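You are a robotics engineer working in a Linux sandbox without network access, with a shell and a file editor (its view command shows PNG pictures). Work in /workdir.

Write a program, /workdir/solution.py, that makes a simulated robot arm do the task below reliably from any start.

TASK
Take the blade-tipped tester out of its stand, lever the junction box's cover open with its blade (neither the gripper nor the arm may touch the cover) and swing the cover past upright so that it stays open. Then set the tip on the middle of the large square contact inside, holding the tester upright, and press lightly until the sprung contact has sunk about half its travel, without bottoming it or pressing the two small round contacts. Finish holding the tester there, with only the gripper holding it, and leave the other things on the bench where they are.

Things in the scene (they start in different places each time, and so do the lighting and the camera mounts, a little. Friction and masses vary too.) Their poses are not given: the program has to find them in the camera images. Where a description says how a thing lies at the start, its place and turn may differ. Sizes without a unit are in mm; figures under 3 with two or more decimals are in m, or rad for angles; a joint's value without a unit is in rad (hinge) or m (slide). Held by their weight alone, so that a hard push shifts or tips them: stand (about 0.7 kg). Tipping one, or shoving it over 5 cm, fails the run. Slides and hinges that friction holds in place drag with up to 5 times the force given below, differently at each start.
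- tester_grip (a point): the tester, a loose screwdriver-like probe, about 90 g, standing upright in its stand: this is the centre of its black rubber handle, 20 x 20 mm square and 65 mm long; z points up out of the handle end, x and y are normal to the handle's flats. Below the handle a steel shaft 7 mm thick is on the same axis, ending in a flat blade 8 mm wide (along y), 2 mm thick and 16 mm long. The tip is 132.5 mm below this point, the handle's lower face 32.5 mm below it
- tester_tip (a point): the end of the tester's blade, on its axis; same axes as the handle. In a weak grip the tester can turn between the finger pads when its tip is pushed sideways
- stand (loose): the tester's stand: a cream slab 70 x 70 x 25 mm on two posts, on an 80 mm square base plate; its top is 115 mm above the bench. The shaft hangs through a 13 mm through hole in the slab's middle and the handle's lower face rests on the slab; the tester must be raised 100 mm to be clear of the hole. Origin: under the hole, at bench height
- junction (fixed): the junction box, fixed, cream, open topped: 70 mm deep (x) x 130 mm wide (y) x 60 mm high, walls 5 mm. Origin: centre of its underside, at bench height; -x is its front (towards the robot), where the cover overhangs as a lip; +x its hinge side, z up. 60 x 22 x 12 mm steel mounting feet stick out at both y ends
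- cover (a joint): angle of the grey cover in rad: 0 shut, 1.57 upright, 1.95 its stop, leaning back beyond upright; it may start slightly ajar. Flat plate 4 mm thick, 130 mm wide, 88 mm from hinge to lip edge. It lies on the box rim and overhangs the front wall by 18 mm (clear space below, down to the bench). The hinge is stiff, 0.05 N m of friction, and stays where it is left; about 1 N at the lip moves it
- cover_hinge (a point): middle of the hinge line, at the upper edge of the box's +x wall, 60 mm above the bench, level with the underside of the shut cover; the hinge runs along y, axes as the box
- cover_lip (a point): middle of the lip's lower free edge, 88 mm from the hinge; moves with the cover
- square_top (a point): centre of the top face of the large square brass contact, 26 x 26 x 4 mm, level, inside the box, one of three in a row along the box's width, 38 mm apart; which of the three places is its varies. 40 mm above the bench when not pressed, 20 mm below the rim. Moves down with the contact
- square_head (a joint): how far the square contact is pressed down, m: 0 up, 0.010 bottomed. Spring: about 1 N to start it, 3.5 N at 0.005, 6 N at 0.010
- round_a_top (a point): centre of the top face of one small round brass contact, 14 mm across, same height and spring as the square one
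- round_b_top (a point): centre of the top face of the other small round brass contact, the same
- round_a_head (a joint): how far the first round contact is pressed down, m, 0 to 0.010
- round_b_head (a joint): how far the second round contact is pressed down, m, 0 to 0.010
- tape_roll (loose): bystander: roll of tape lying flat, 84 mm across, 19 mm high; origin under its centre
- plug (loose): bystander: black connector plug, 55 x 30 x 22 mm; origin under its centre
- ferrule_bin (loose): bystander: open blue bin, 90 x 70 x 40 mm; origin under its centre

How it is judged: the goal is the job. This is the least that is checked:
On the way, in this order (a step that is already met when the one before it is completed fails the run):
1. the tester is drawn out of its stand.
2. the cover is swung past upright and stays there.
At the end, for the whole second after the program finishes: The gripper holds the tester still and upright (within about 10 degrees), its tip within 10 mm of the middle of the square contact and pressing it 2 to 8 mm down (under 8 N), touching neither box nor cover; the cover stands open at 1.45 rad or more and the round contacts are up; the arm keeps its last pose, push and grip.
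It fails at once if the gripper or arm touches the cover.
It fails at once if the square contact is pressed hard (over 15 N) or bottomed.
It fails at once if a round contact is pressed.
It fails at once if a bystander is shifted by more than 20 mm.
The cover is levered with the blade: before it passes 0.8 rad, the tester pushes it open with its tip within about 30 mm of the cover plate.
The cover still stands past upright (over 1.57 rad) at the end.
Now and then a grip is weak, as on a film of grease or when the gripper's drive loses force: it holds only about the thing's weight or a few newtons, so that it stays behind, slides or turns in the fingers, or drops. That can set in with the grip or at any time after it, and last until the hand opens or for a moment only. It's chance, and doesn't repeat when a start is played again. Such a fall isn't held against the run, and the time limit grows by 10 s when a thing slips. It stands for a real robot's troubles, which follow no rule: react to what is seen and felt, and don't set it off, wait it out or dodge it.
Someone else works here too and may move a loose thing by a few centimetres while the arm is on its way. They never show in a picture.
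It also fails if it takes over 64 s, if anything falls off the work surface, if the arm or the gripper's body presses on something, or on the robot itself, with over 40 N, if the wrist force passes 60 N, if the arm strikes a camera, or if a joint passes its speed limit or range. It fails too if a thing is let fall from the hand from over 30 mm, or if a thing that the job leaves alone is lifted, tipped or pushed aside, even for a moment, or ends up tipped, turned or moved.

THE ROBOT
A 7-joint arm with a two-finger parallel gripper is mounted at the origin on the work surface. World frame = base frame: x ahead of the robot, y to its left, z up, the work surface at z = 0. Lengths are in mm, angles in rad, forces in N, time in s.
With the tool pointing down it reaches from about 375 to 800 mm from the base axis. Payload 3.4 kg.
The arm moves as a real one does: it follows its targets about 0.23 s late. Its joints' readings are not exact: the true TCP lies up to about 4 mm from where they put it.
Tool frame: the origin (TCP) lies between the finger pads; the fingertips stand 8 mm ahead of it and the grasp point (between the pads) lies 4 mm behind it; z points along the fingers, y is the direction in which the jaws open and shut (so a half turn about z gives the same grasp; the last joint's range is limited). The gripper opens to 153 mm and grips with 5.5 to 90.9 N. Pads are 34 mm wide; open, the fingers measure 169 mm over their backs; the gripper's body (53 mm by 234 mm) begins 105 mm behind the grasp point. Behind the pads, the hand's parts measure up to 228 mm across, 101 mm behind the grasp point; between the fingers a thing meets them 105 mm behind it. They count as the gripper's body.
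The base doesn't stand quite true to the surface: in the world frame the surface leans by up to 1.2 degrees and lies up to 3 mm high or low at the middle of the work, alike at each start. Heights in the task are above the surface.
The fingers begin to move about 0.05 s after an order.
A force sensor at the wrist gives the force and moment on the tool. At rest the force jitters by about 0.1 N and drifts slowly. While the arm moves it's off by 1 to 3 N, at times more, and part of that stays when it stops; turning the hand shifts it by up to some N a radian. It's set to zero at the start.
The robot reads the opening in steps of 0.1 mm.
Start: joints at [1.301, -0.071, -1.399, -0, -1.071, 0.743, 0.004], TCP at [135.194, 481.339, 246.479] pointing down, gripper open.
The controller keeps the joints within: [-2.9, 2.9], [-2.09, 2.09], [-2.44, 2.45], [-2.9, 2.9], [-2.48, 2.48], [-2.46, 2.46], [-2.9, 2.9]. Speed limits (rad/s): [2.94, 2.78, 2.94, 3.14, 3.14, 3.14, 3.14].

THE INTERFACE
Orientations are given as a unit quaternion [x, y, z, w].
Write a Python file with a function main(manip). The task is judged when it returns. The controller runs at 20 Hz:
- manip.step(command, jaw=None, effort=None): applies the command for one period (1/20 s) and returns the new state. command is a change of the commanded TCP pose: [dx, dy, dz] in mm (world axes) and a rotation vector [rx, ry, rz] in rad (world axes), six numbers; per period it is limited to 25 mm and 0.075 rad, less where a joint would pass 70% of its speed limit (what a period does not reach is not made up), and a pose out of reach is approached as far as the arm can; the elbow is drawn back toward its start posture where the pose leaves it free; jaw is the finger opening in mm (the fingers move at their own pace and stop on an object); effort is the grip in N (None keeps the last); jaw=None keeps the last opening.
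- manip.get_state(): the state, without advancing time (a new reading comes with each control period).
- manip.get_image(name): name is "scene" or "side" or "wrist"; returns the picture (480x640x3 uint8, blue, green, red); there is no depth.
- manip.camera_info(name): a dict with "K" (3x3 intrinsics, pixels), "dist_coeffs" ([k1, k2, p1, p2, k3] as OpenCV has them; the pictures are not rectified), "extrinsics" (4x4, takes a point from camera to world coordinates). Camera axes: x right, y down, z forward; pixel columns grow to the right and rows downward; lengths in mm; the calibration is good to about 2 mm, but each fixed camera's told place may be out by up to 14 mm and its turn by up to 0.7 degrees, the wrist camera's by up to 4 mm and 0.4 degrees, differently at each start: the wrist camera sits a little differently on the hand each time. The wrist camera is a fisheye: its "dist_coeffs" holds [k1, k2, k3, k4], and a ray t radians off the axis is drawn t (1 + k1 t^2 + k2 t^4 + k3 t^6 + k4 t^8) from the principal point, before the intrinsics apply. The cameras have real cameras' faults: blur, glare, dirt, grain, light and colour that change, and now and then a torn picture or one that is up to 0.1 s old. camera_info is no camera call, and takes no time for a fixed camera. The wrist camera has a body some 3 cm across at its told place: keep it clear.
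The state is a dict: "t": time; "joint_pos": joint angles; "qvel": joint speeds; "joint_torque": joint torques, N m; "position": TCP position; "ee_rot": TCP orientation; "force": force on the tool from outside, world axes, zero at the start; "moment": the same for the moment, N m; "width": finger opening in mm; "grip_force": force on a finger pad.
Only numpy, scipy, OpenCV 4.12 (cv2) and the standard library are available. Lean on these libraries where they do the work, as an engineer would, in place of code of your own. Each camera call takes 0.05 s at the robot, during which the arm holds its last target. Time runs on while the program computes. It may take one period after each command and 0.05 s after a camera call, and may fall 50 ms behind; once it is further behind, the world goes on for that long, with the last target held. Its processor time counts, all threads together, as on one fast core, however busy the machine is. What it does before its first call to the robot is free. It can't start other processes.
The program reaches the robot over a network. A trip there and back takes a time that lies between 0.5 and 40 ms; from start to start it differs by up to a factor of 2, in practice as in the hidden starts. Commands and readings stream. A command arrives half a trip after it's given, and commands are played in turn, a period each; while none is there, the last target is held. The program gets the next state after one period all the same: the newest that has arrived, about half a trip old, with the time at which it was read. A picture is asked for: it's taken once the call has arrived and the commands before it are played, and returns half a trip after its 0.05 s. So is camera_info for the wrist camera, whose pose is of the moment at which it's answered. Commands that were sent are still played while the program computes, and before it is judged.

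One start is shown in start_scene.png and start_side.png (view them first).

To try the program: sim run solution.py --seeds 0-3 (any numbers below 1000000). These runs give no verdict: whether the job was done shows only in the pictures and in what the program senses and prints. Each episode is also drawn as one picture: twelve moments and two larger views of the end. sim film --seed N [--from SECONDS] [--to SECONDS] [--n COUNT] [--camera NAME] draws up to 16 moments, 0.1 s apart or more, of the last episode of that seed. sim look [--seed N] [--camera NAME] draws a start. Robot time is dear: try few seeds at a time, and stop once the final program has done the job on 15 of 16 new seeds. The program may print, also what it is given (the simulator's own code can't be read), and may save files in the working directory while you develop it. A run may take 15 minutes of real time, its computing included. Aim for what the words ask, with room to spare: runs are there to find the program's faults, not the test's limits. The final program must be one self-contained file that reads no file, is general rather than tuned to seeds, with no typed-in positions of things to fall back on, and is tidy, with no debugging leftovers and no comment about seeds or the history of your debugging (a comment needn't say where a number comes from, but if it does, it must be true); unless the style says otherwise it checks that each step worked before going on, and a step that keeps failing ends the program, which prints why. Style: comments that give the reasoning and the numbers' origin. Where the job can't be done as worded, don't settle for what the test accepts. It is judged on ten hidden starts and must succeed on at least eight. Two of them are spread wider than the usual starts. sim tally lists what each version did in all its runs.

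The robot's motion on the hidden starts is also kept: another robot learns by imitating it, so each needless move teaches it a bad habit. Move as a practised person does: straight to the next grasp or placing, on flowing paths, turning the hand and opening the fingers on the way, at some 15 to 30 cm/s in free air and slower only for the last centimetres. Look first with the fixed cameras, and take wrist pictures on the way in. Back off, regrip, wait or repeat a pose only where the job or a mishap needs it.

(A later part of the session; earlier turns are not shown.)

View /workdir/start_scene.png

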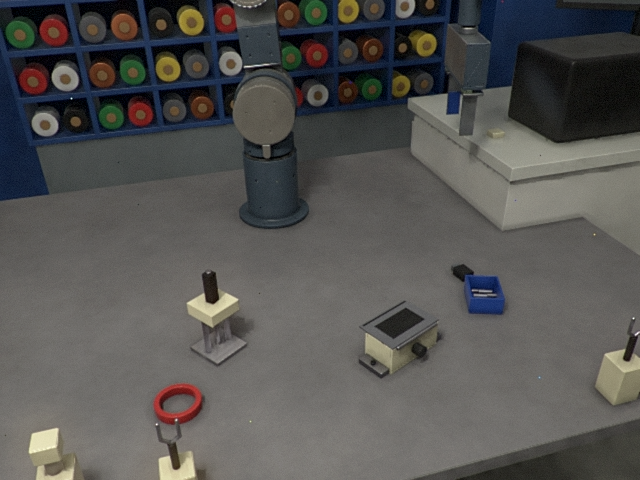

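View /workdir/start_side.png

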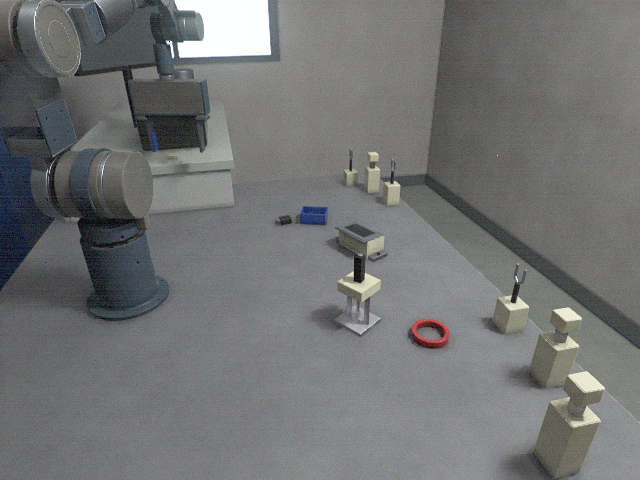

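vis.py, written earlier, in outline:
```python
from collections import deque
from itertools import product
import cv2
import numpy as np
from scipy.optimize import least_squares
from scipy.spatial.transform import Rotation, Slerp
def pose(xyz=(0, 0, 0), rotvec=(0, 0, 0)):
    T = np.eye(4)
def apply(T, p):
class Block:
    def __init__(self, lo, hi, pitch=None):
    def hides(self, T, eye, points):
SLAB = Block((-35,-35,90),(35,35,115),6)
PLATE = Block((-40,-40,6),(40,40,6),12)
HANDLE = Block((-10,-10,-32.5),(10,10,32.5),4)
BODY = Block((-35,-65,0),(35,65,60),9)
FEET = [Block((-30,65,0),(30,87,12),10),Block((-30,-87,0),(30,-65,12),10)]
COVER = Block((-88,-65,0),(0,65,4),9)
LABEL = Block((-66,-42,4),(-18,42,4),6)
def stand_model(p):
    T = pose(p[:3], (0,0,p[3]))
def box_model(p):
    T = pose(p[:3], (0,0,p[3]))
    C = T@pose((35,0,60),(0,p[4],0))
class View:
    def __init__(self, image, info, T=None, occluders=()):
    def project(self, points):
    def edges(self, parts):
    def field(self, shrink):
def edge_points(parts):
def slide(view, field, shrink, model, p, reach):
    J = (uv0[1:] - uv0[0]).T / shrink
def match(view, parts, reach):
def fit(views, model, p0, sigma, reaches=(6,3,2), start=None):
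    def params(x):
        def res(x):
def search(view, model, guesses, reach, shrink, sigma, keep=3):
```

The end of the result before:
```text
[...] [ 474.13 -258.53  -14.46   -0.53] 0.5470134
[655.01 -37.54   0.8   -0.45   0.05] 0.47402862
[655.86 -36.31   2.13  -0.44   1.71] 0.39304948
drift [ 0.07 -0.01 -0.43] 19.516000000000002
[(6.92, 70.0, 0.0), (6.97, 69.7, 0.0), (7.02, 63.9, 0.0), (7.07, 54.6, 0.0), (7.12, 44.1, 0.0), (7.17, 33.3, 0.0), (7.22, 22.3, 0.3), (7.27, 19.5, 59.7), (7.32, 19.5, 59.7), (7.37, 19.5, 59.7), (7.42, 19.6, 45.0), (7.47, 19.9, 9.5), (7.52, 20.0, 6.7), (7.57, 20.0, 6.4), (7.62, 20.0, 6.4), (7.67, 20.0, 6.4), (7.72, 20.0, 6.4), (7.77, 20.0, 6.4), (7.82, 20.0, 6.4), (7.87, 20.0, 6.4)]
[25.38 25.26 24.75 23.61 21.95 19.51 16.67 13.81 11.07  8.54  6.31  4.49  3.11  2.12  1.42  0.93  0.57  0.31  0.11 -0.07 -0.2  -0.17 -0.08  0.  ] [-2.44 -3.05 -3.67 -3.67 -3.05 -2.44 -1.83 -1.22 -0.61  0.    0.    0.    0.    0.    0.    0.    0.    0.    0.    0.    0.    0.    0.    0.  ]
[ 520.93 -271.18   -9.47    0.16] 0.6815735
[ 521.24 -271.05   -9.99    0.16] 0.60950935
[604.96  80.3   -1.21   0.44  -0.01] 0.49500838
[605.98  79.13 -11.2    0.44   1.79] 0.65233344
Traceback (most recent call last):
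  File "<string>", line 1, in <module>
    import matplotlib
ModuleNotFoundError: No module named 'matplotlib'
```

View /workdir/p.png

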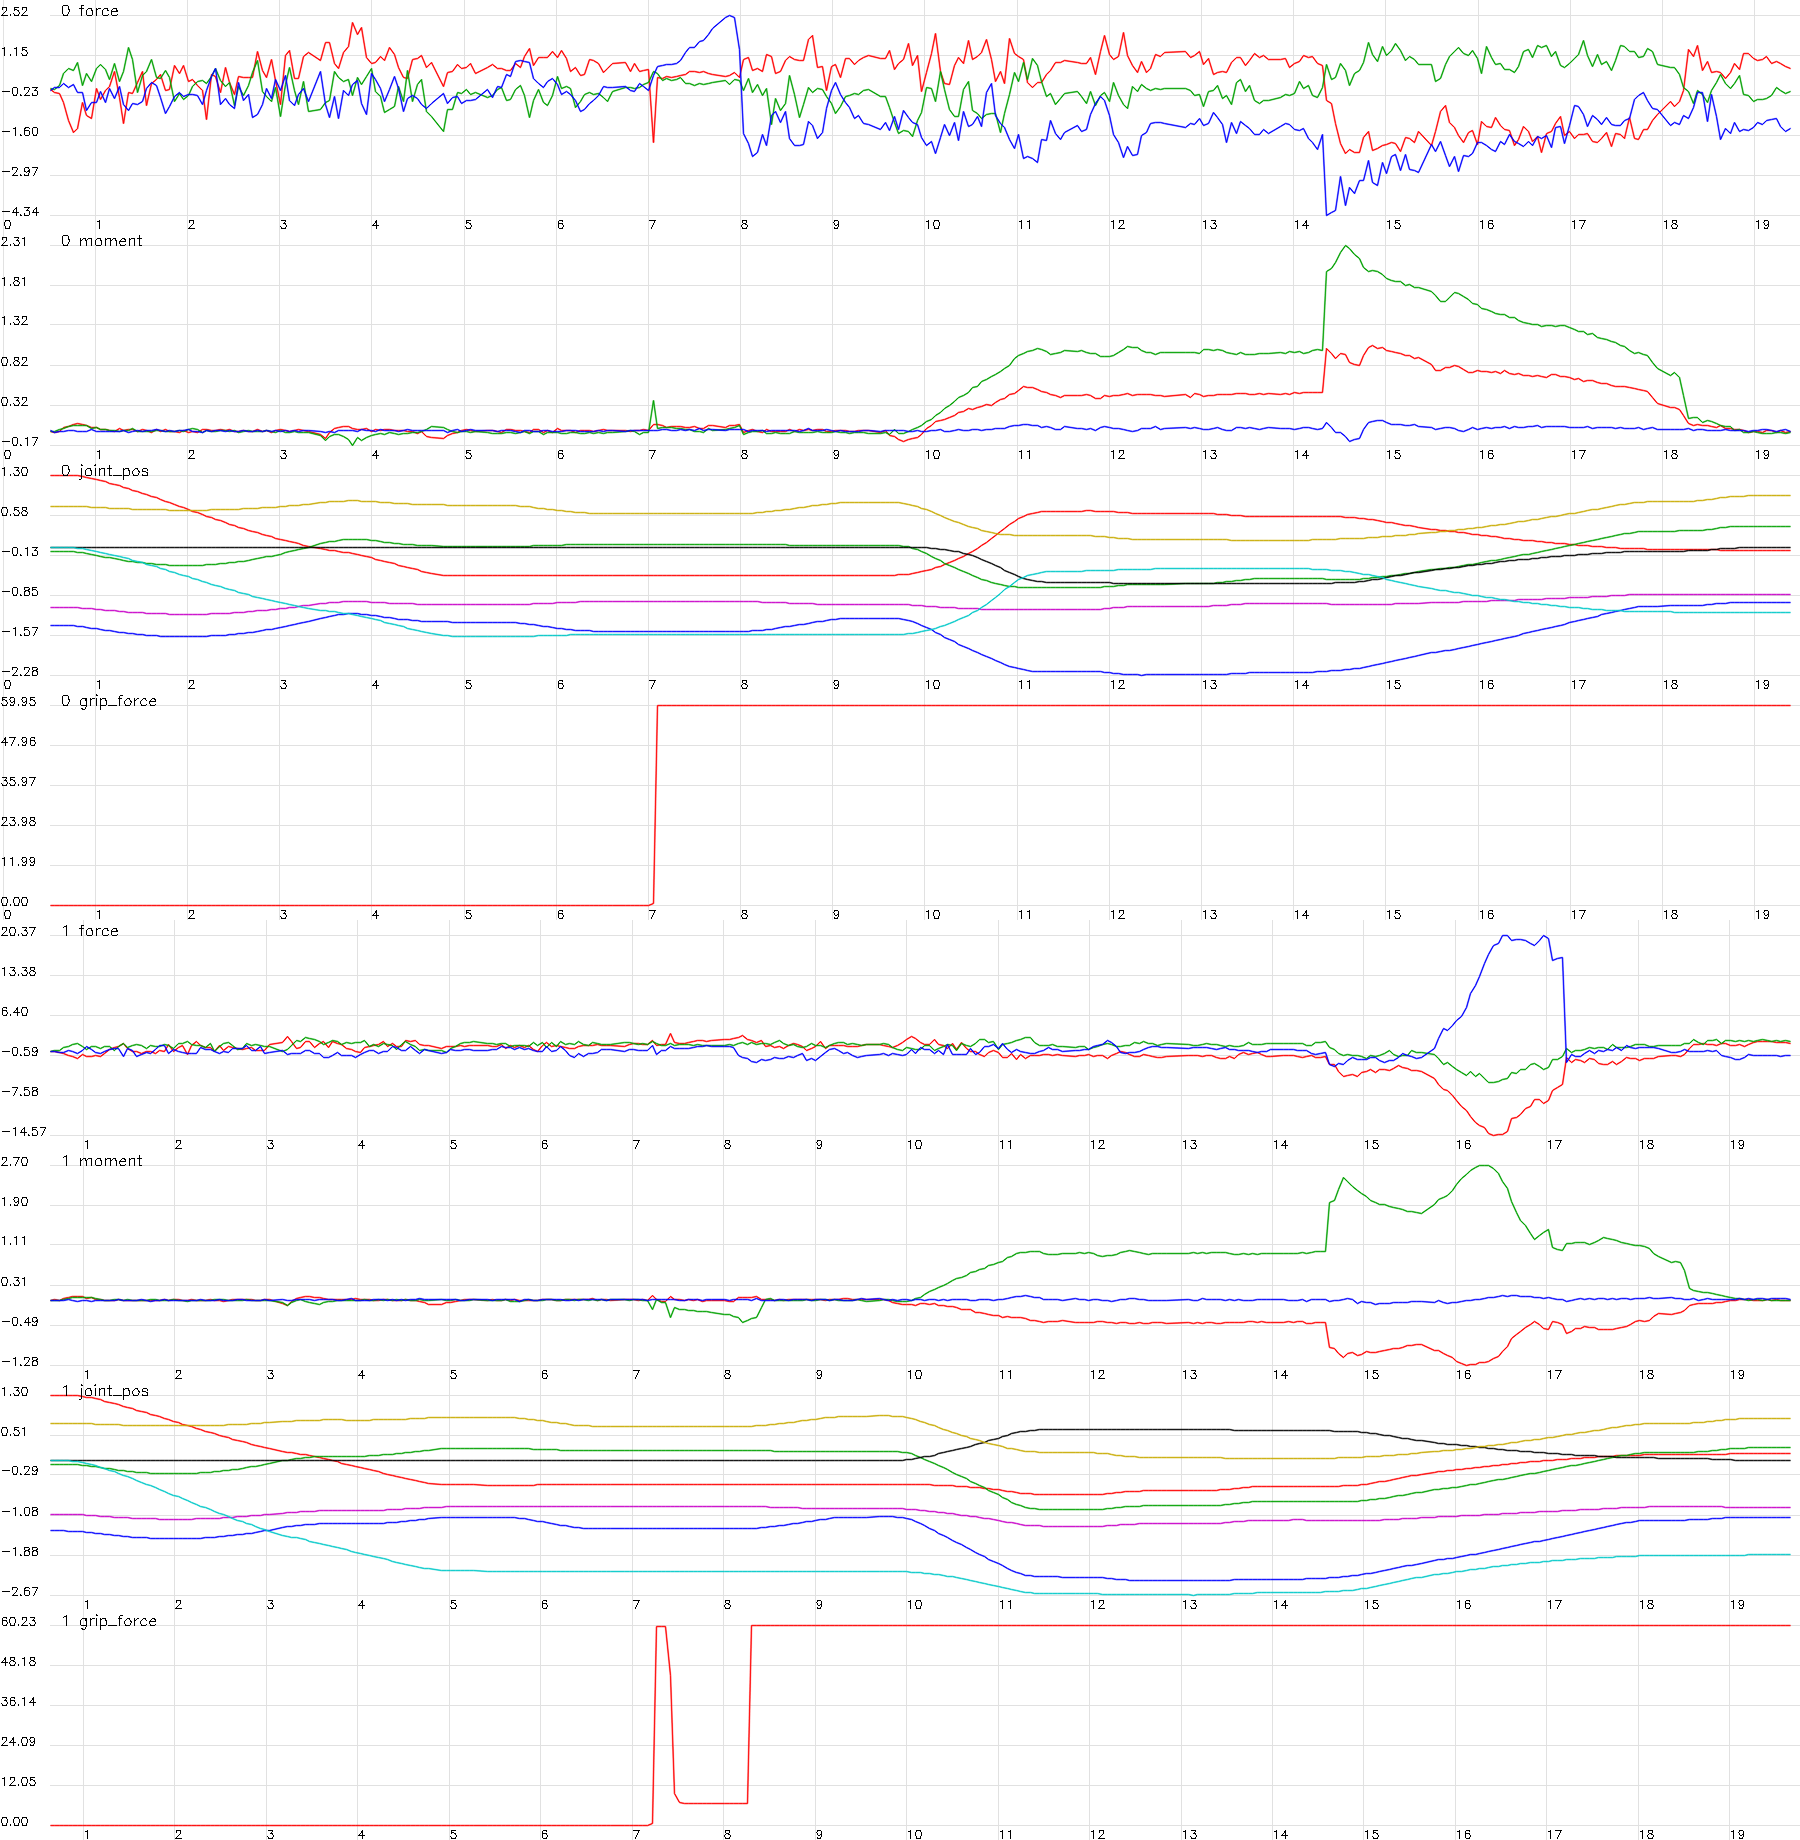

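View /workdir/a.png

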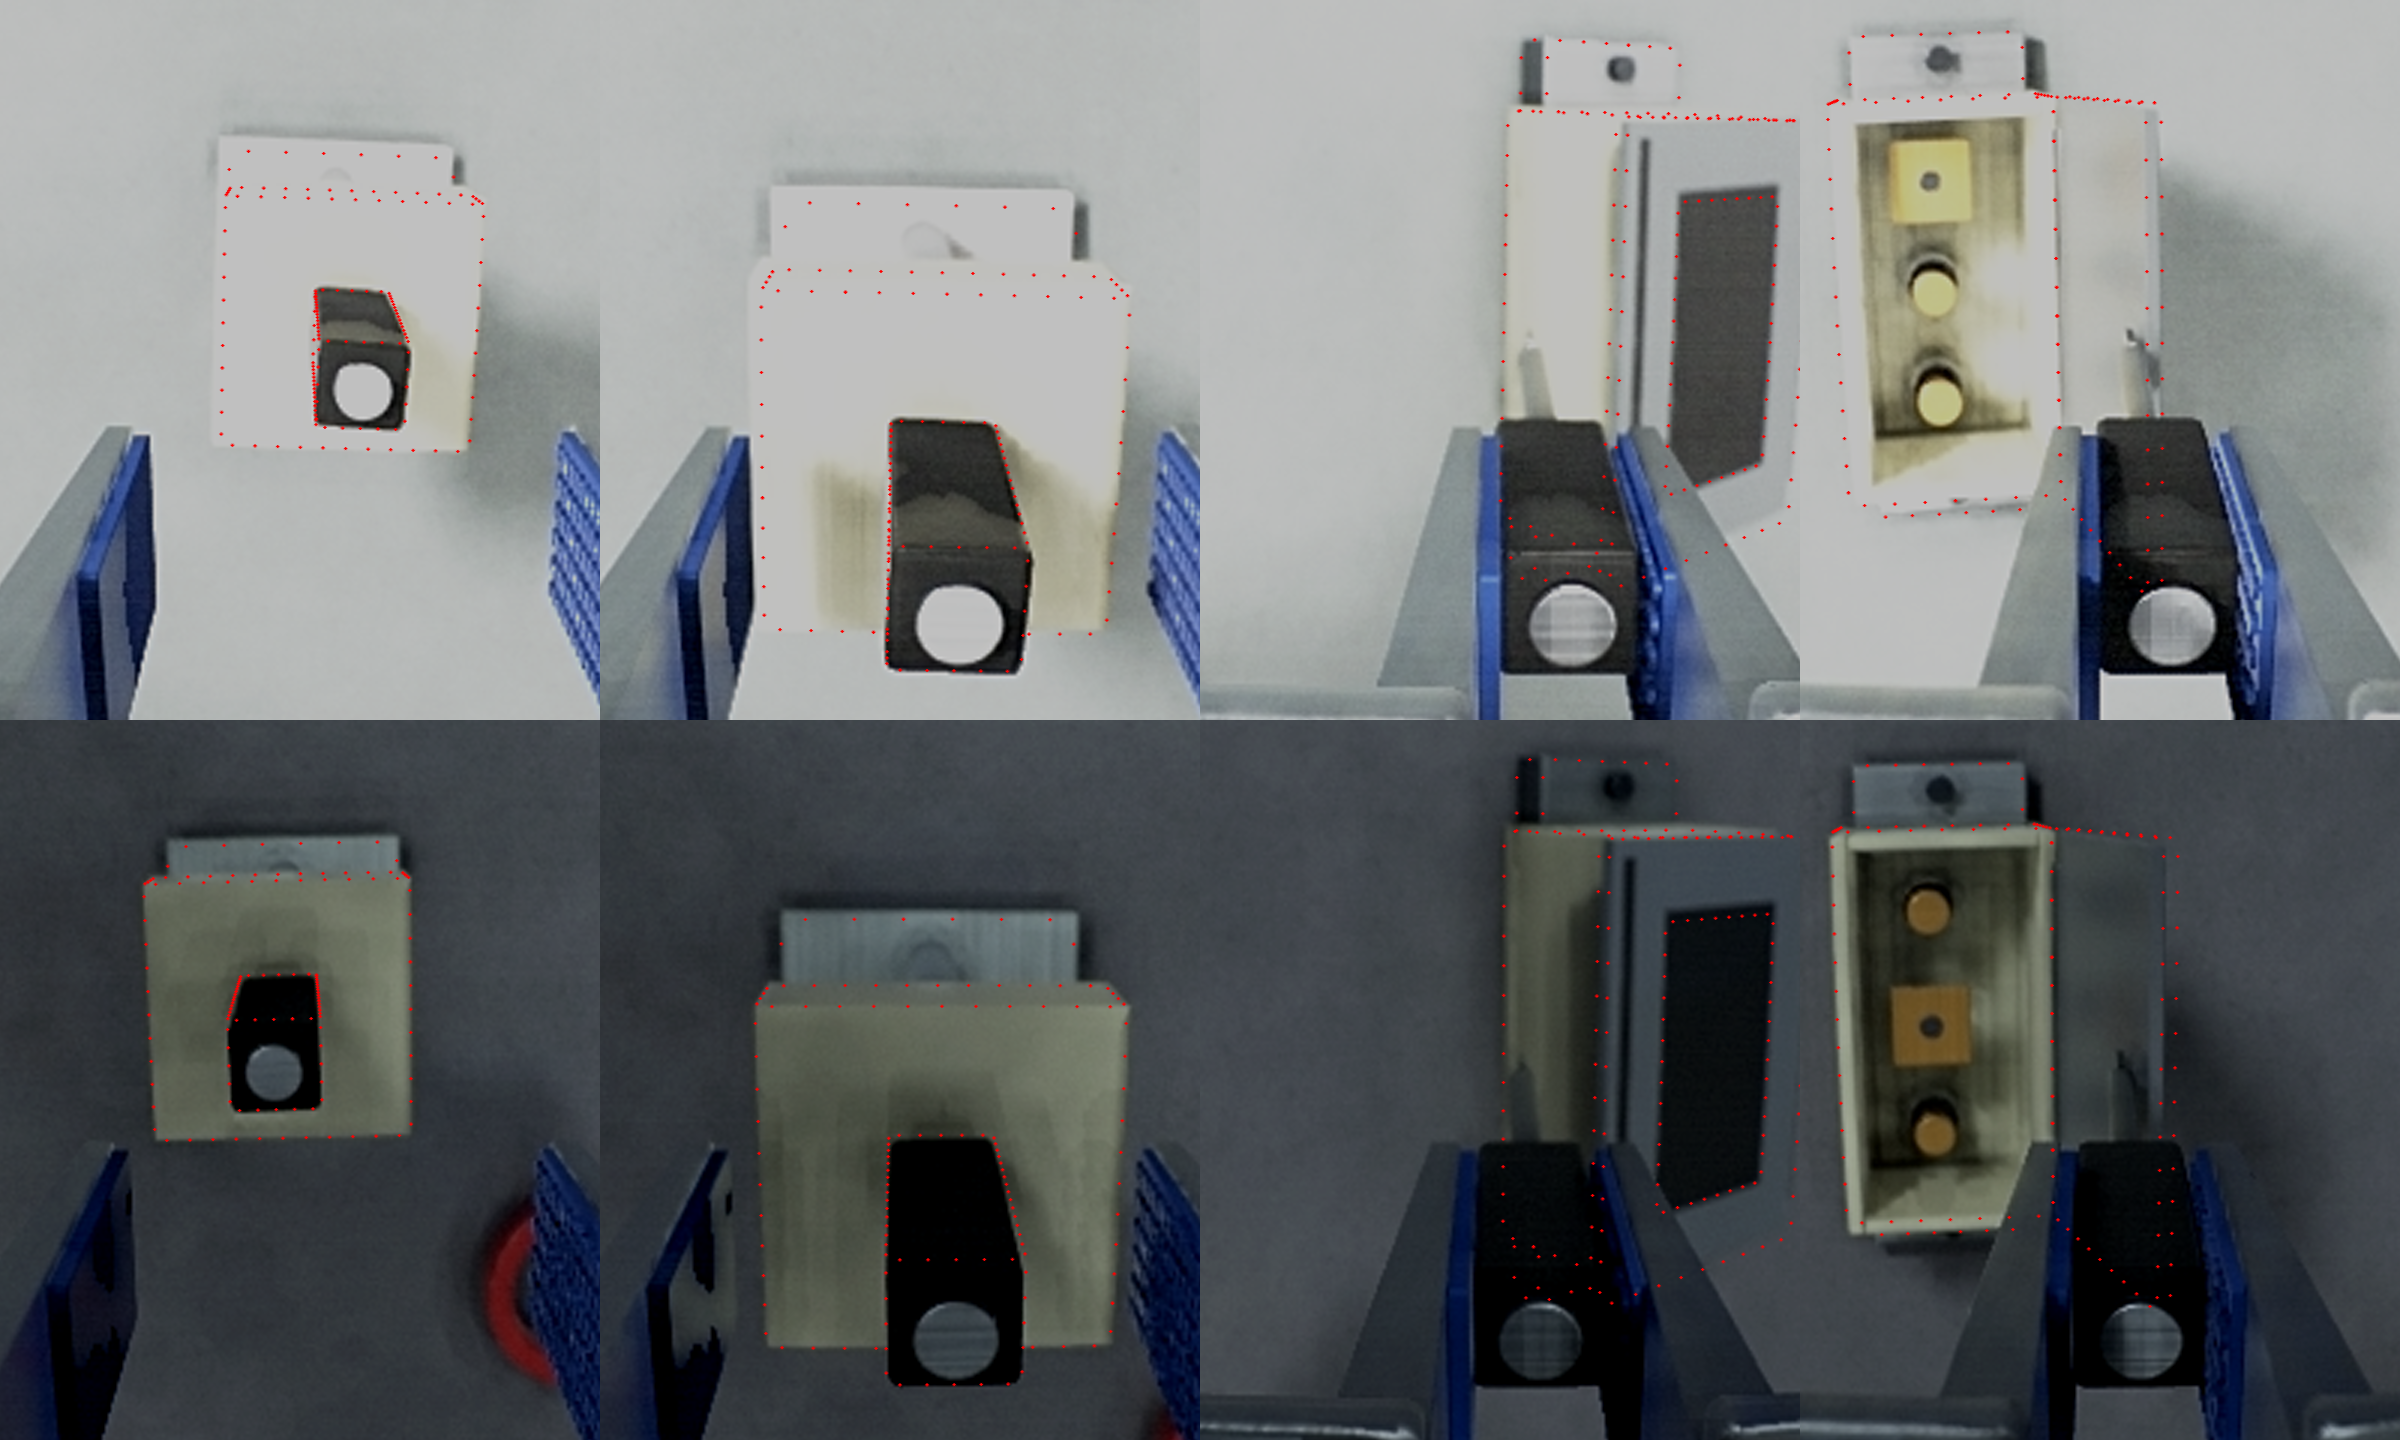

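```bash
cd /workdir; cat > kin.py <<'E'
from vis import *
import pickle,os
np.set_printoptions(precision=2,suppress=True,linewidth=200)
AX=np.array([[0,0,1],[0,1,0],[0,-1,0],[0,0,1],[0,-1,0],[0,1,0],[0,0,1.]])
def chain(q,g):
    T=np.eye(4);F=[]
    off=[(0,0,0),(g[0],0,g[1]),(g[2],0,g[3]),(g[4],0,0),(g[5],0,g[6]),(g[7],0,g[8]),(g[9],0,0)]
    for o,a,x in zip(off,AX,q): T=T@pose(o,a*x);F.append(T)
    return T@pose((0,0,g[10]),(0,0,g[11])),F
def err(A,B): return np.r_[A[:3,3]-B[:3,3],300*Rotation.from_matrix(A[:3,:3]@B[:3,:3].T).as_rotvec()]
def tcp(s): return pose(s['position'],Rotation.from_quat(s['ee_rot']).as_rotvec())
if not os.path.exists('g.npy'):
    S=[s for i in(0,1) for s in pickle.load(open('d/r%d.pk'%i,'rb'))['states'][::8]]
    r=min((least_squares(lambda g:np.concatenate([err(chain(s['joint_pos'],g)[0],tcp(s)) for s in S]),[0,300,0,300,0,0,300,0,100,0,300,y]) for y in(0,3)),key=lambda r:r.cost)
    print(r.x,np.abs(r.fun).max()); np.save('g.npy',r.x)
g=np.load('g.npy'); q0=np.array([1.301,-0.071,-1.399,0,-1.071,0.743,0.004]); lim=np.array([2.9,2.09,2.44,2.9,2.48,2.46,9])
def ik(q,T):
    for _ in range(8):
        E,F=chain(q,g); J=np.array([np.r_[np.cross(f[:3,:3]@a,E[:3,3]-f[:3,3]),300*f[:3,:3]@a] for f,a in zip(F,AX)]).T
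        P=np.linalg.pinv(J); q=q+P@err(T,E)+.05*(np.eye(7)-P@J)@((q0-q)*[0,1,1,1,1,1,0])
    return q
def hand(xyz,yaw,tilt=0,side=0):
    D=np.eye(4); D[:3,:3]=[[0,-1,0],[-1,0,0],[0,0,-1]]
    return pose(xyz,(0,0,yaw))@pose(rotvec=(0,-tilt,0))@pose(rotvec=(side,0,0))@D
if __name__=='__main__':
  for b in [(655,-37,-.45),(605,80,.44),(440,208,.28),(472,133,.36),(522,118,.5),(540,132,-.33),(450,0,.5),(450,150,-.4)]:
    for tilt,k in((.7,0),(.55,0),(.55,1),(.45,0),(.45,1)):
        p=apply(pose((*b[:2],0),(0,0,b[2])),(-65,0,52)); az=np.arctan2(p[1],p[0])
        side=k*np.arctan(np.sin(tilt)*np.tan(az-b[2]))
        q=q0.copy();q[0]=az;q[6]=-(1.57+b[2]-az)
        for s in np.linspace(0,1,15): q=ik(q,hand(p,b[2],tilt*s,side*s)@pose((0,0,-123)))
        print(b,tilt,k,q,[f[:3,3].round() for f in chain(q,g)[1][4:6]])
E
python3 kin.py
```

```text
[  8.24 305.05   5.97 311.36   6.37   7.85 415.   -27.51 128.79   5.55 379.71   0.  ] 5.812659452414692
(655, -37, -0.45) 0.7 0 [ 0.6  -0.62 -2.26 -0.65 -1.01  0.18 -0.37] [array([205., 134., 519.]), array([308., 136., 438.])]
(655, -37, -0.45) 0.55 0 [ 0.4  -0.48 -2.06 -0.43 -0.98  0.23 -0.64] [array([263., 107., 566.]), array([364., 108., 482.])]
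(655, -37, -0.45) 0.55 1 [-0.01 -0.73 -2.23 -0.   -0.99  0.06 -1.2 ] [array([219.,  -3., 557.]), array([320.,  -5., 472.])]
(655, -37, -0.45) 0.45 0 [ 0.29 -0.37 -1.93 -0.31 -0.97  0.29 -0.79] [array([303.,  87., 591.]), array([404.,  88., 506.])]
(655, -37, -0.45) 0.45 1 [-0.01 -0.56 -2.07 -0.   -0.97  0.17 -1.18] [array([264.,  -4., 583.]), array([365.,  -5., 498.])]
(605, 80, 0.44) 0.7 0 [-0.58 -0.91 -2.41  0.61 -1.15  0.14 -2.65] [array([154., -94., 519.]), array([257., -89., 438.])]
(605, 80, 0.44) 0.55 0 [-0.32 -0.72 -2.2   0.39 -1.07  0.19 -2.38] [array([212., -68., 567.]), array([313., -62., 483.])]
(605, 80, 0.44) 0.55 1 [ 0.1  -0.9  -2.29  0.   -1.1   0.07 -1.86] [array([179.,  17., 563.]), array([278.,  27., 476.])]
(605, 80, 0.44) 0.45 0 [-0.2  -0.58 -2.06  0.27 -1.04  0.26 -2.23] [array([253., -49., 592.]), array([353., -42., 507.])]
(605, 80, 0.44) 0.45 1 [ 0.1  -0.7  -2.14  0.   -1.06  0.18 -1.88] [array([223.,  21., 588.]), array([323.,  31., 502.])]
(440, 208, 0.28) 0.7 0 [ 1.88 -1.5  -2.54 -0.78 -2.03 -0.04 -0.34] [array([-14.,  61., 532.]), array([ 66., 106., 438.])]
(440, 208, 0.28) 0.55 0 [ 1.04 -1.3  -2.4  -0.37 -1.52  0.11 -0.91] [array([ 45.,  71., 572.]), array([128., 122., 483.])]
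(440, 208, 0.28) 0.55 1 [ 0.47 -1.37 -2.4   0.   -1.53  0.02 -1.41] [array([ 61.,  30., 574.]), array([144.,  73., 481.])]
(440, 208, 0.28) 0.45 0 [ 0.79 -1.1  -2.28 -0.21 -1.37  0.19 -1.1 ] [array([ 87.,  85., 596.]), array([171., 133., 507.])]
(440, 208, 0.28) 0.45 1 [ 0.47 -1.15 -2.3  -0.   -1.39  0.15 -1.4 ] [array([ 98.,  49., 596.]), array([184.,  93., 506.])]
(472, 133, 0.36) 0.7 0 [-0.99 -1.58 -2.54  0.73 -2.06 -0.16 -2.57] [array([ 28., -33., 537.]), array([112.,  -8., 438.])]
(472, 133, 0.36) 0.55 0 [-0.07 -1.33 -2.39  0.22 -1.51  0.06 -1.95] [array([ 77.,  -4., 574.]), array([170.,  17., 483.])]
(472, 133, 0.36) 0.55 1 [ 0.26 -1.35 -2.39 -0.   -1.51  0.03 -1.65] [array([ 70.,  19., 575.]), array([161.,  43., 483.])]
(472, 133, 0.36) 0.45 0 [ 0.09 -1.12 -2.29  0.12 -1.37  0.17 -1.82] [array([118.,  11., 597.]), array([212.,  33., 507.])]
(472, 133, 0.36) 0.45 1 [ 0.26 -1.13 -2.29 -0.   -1.37  0.16 -1.66] [array([111.,  30., 597.]), array([204.,  55., 507.])]
(522, 118, 0.5) 0.7 0 [-0.81 -1.23 -2.51  0.67 -1.51  0.12 -2.76] [array([ 84., -81., 523.]), array([185., -72., 438.])]
(522, 118, 0.5) 0.55 0 [-0.38 -1.02 -2.33  0.42 -1.29  0.18 -2.41] [array([140., -52., 569.]), array([239., -41., 482.])]
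(522, 118, 0.5) 0.55 1 [ 0.18 -1.2  -2.38  0.   -1.35  0.03 -1.84] [array([107.,  20., 568.]), array([202.,  38., 477.])]
(522, 118, 0.5) 0.45 0 [-0.19 -0.86 -2.2   0.28 -1.21  0.24 -2.24] [array([180., -32., 594.]), array([278., -19., 507.])]
(522, 118, 0.5) 0.45 1 [ 0.18 -0.99 -2.26 -0.   -1.24  0.16 -1.85] [array([150.,  28., 591.]), array([246.,  46., 503.])]
(540, 132, -0.33) 0.7 0 [ 1.23 -0.65 -2.27 -0.7  -1.2   0.33  0.02] [array([ 84., 222., 524.]), array([174., 263., 436.])]
(540, 132, -0.33) 0.55 0 [ 0.98 -0.61 -2.14 -0.53 -1.14  0.33 -0.25] [array([142., 204., 569.]), array([233., 243., 481.])]
(540, 132, -0.33) 0.55 1 [ 0.31 -1.25 -2.45 -0.   -1.35 -0.06 -1.04] [array([102.,  33., 546.]), array([192.,  61., 455.])]
(540, 132, -0.33) 0.45 0 [ 0.82 -0.55 -2.04 -0.41 -1.11  0.35 -0.42] [array([184., 191., 593.]), array([275., 228., 506.])]
(540, 132, -0.33) 0.45 1 [ 0.31 -1.02 -2.31 -0.   -1.22  0.09 -1.  ] [array([143.,  46., 573.]), array([236.,  76., 486.])]
(450, 0, 0.5) 0.7 0 [-1.45 -0.98 -2.41  0.69 -1.6   0.33 -3.34] [array([  24., -163.,  531.]), array([ 111., -192.,  436.])]
(450, 0, 0.5) 0.55 0 [-1.09 -1.   -2.31  0.57 -1.47  0.33 -3.02] [array([  75., -134.,  573.]), array([ 166., -162.,  481.])]
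(450, 0, 0.5) 0.55 1 [-0.08 -1.64 -2.47 -0.   -1.79 -0.11 -2.06] [array([ 14.,  -1., 559.]), array([101.,  -8., 461.])]
(450, 0, 0.5) 0.45 0 [-0.82 -0.94 -2.23  0.44 -1.38  0.34 -2.8 ] [array([ 113., -117.,  597.]), array([ 205., -140.,  505.])]
(450, 0, 0.5) 0.45 1 [-0.08 -1.4  -2.38 -0.   -1.59  0.05 -2.09] [array([ 54.,  -4., 583.]), array([147., -12., 490.])]
(450, 150, -0.4) 0.7 0 [ 1.52 -0.58 -2.21 -0.66 -1.3   0.45  0.31] [array([ 18., 255., 531.]), array([ 93., 307., 435.])]
(450, 150, -0.4) 0.55 0 [ 1.28 -0.64 -2.14 -0.55 -1.26  0.43  0.06] [array([ 72., 231., 573.]), array([150., 283., 480.])]
(450, 150, -0.4) 0.55 1 [ 0.23 -1.4  -2.45  0.13 -2.11 -0.74 -1.07] [array([ 67.,  17., 558.]), array([ 87.,  38., 429.])]
(450, 150, -0.4) 0.45 0 [ 1.11 -0.63 -2.08 -0.45 -1.23  0.42 -0.11] [array([112., 215., 597.]), array([191., 265., 505.])]
(450, 150, -0.4) 0.45 1 [ 0.42 -1.48 -2.45 -0.   -1.62 -0.07 -0.85] [array([ 46.,  21., 561.]), array([129.,  58., 465.])]
```

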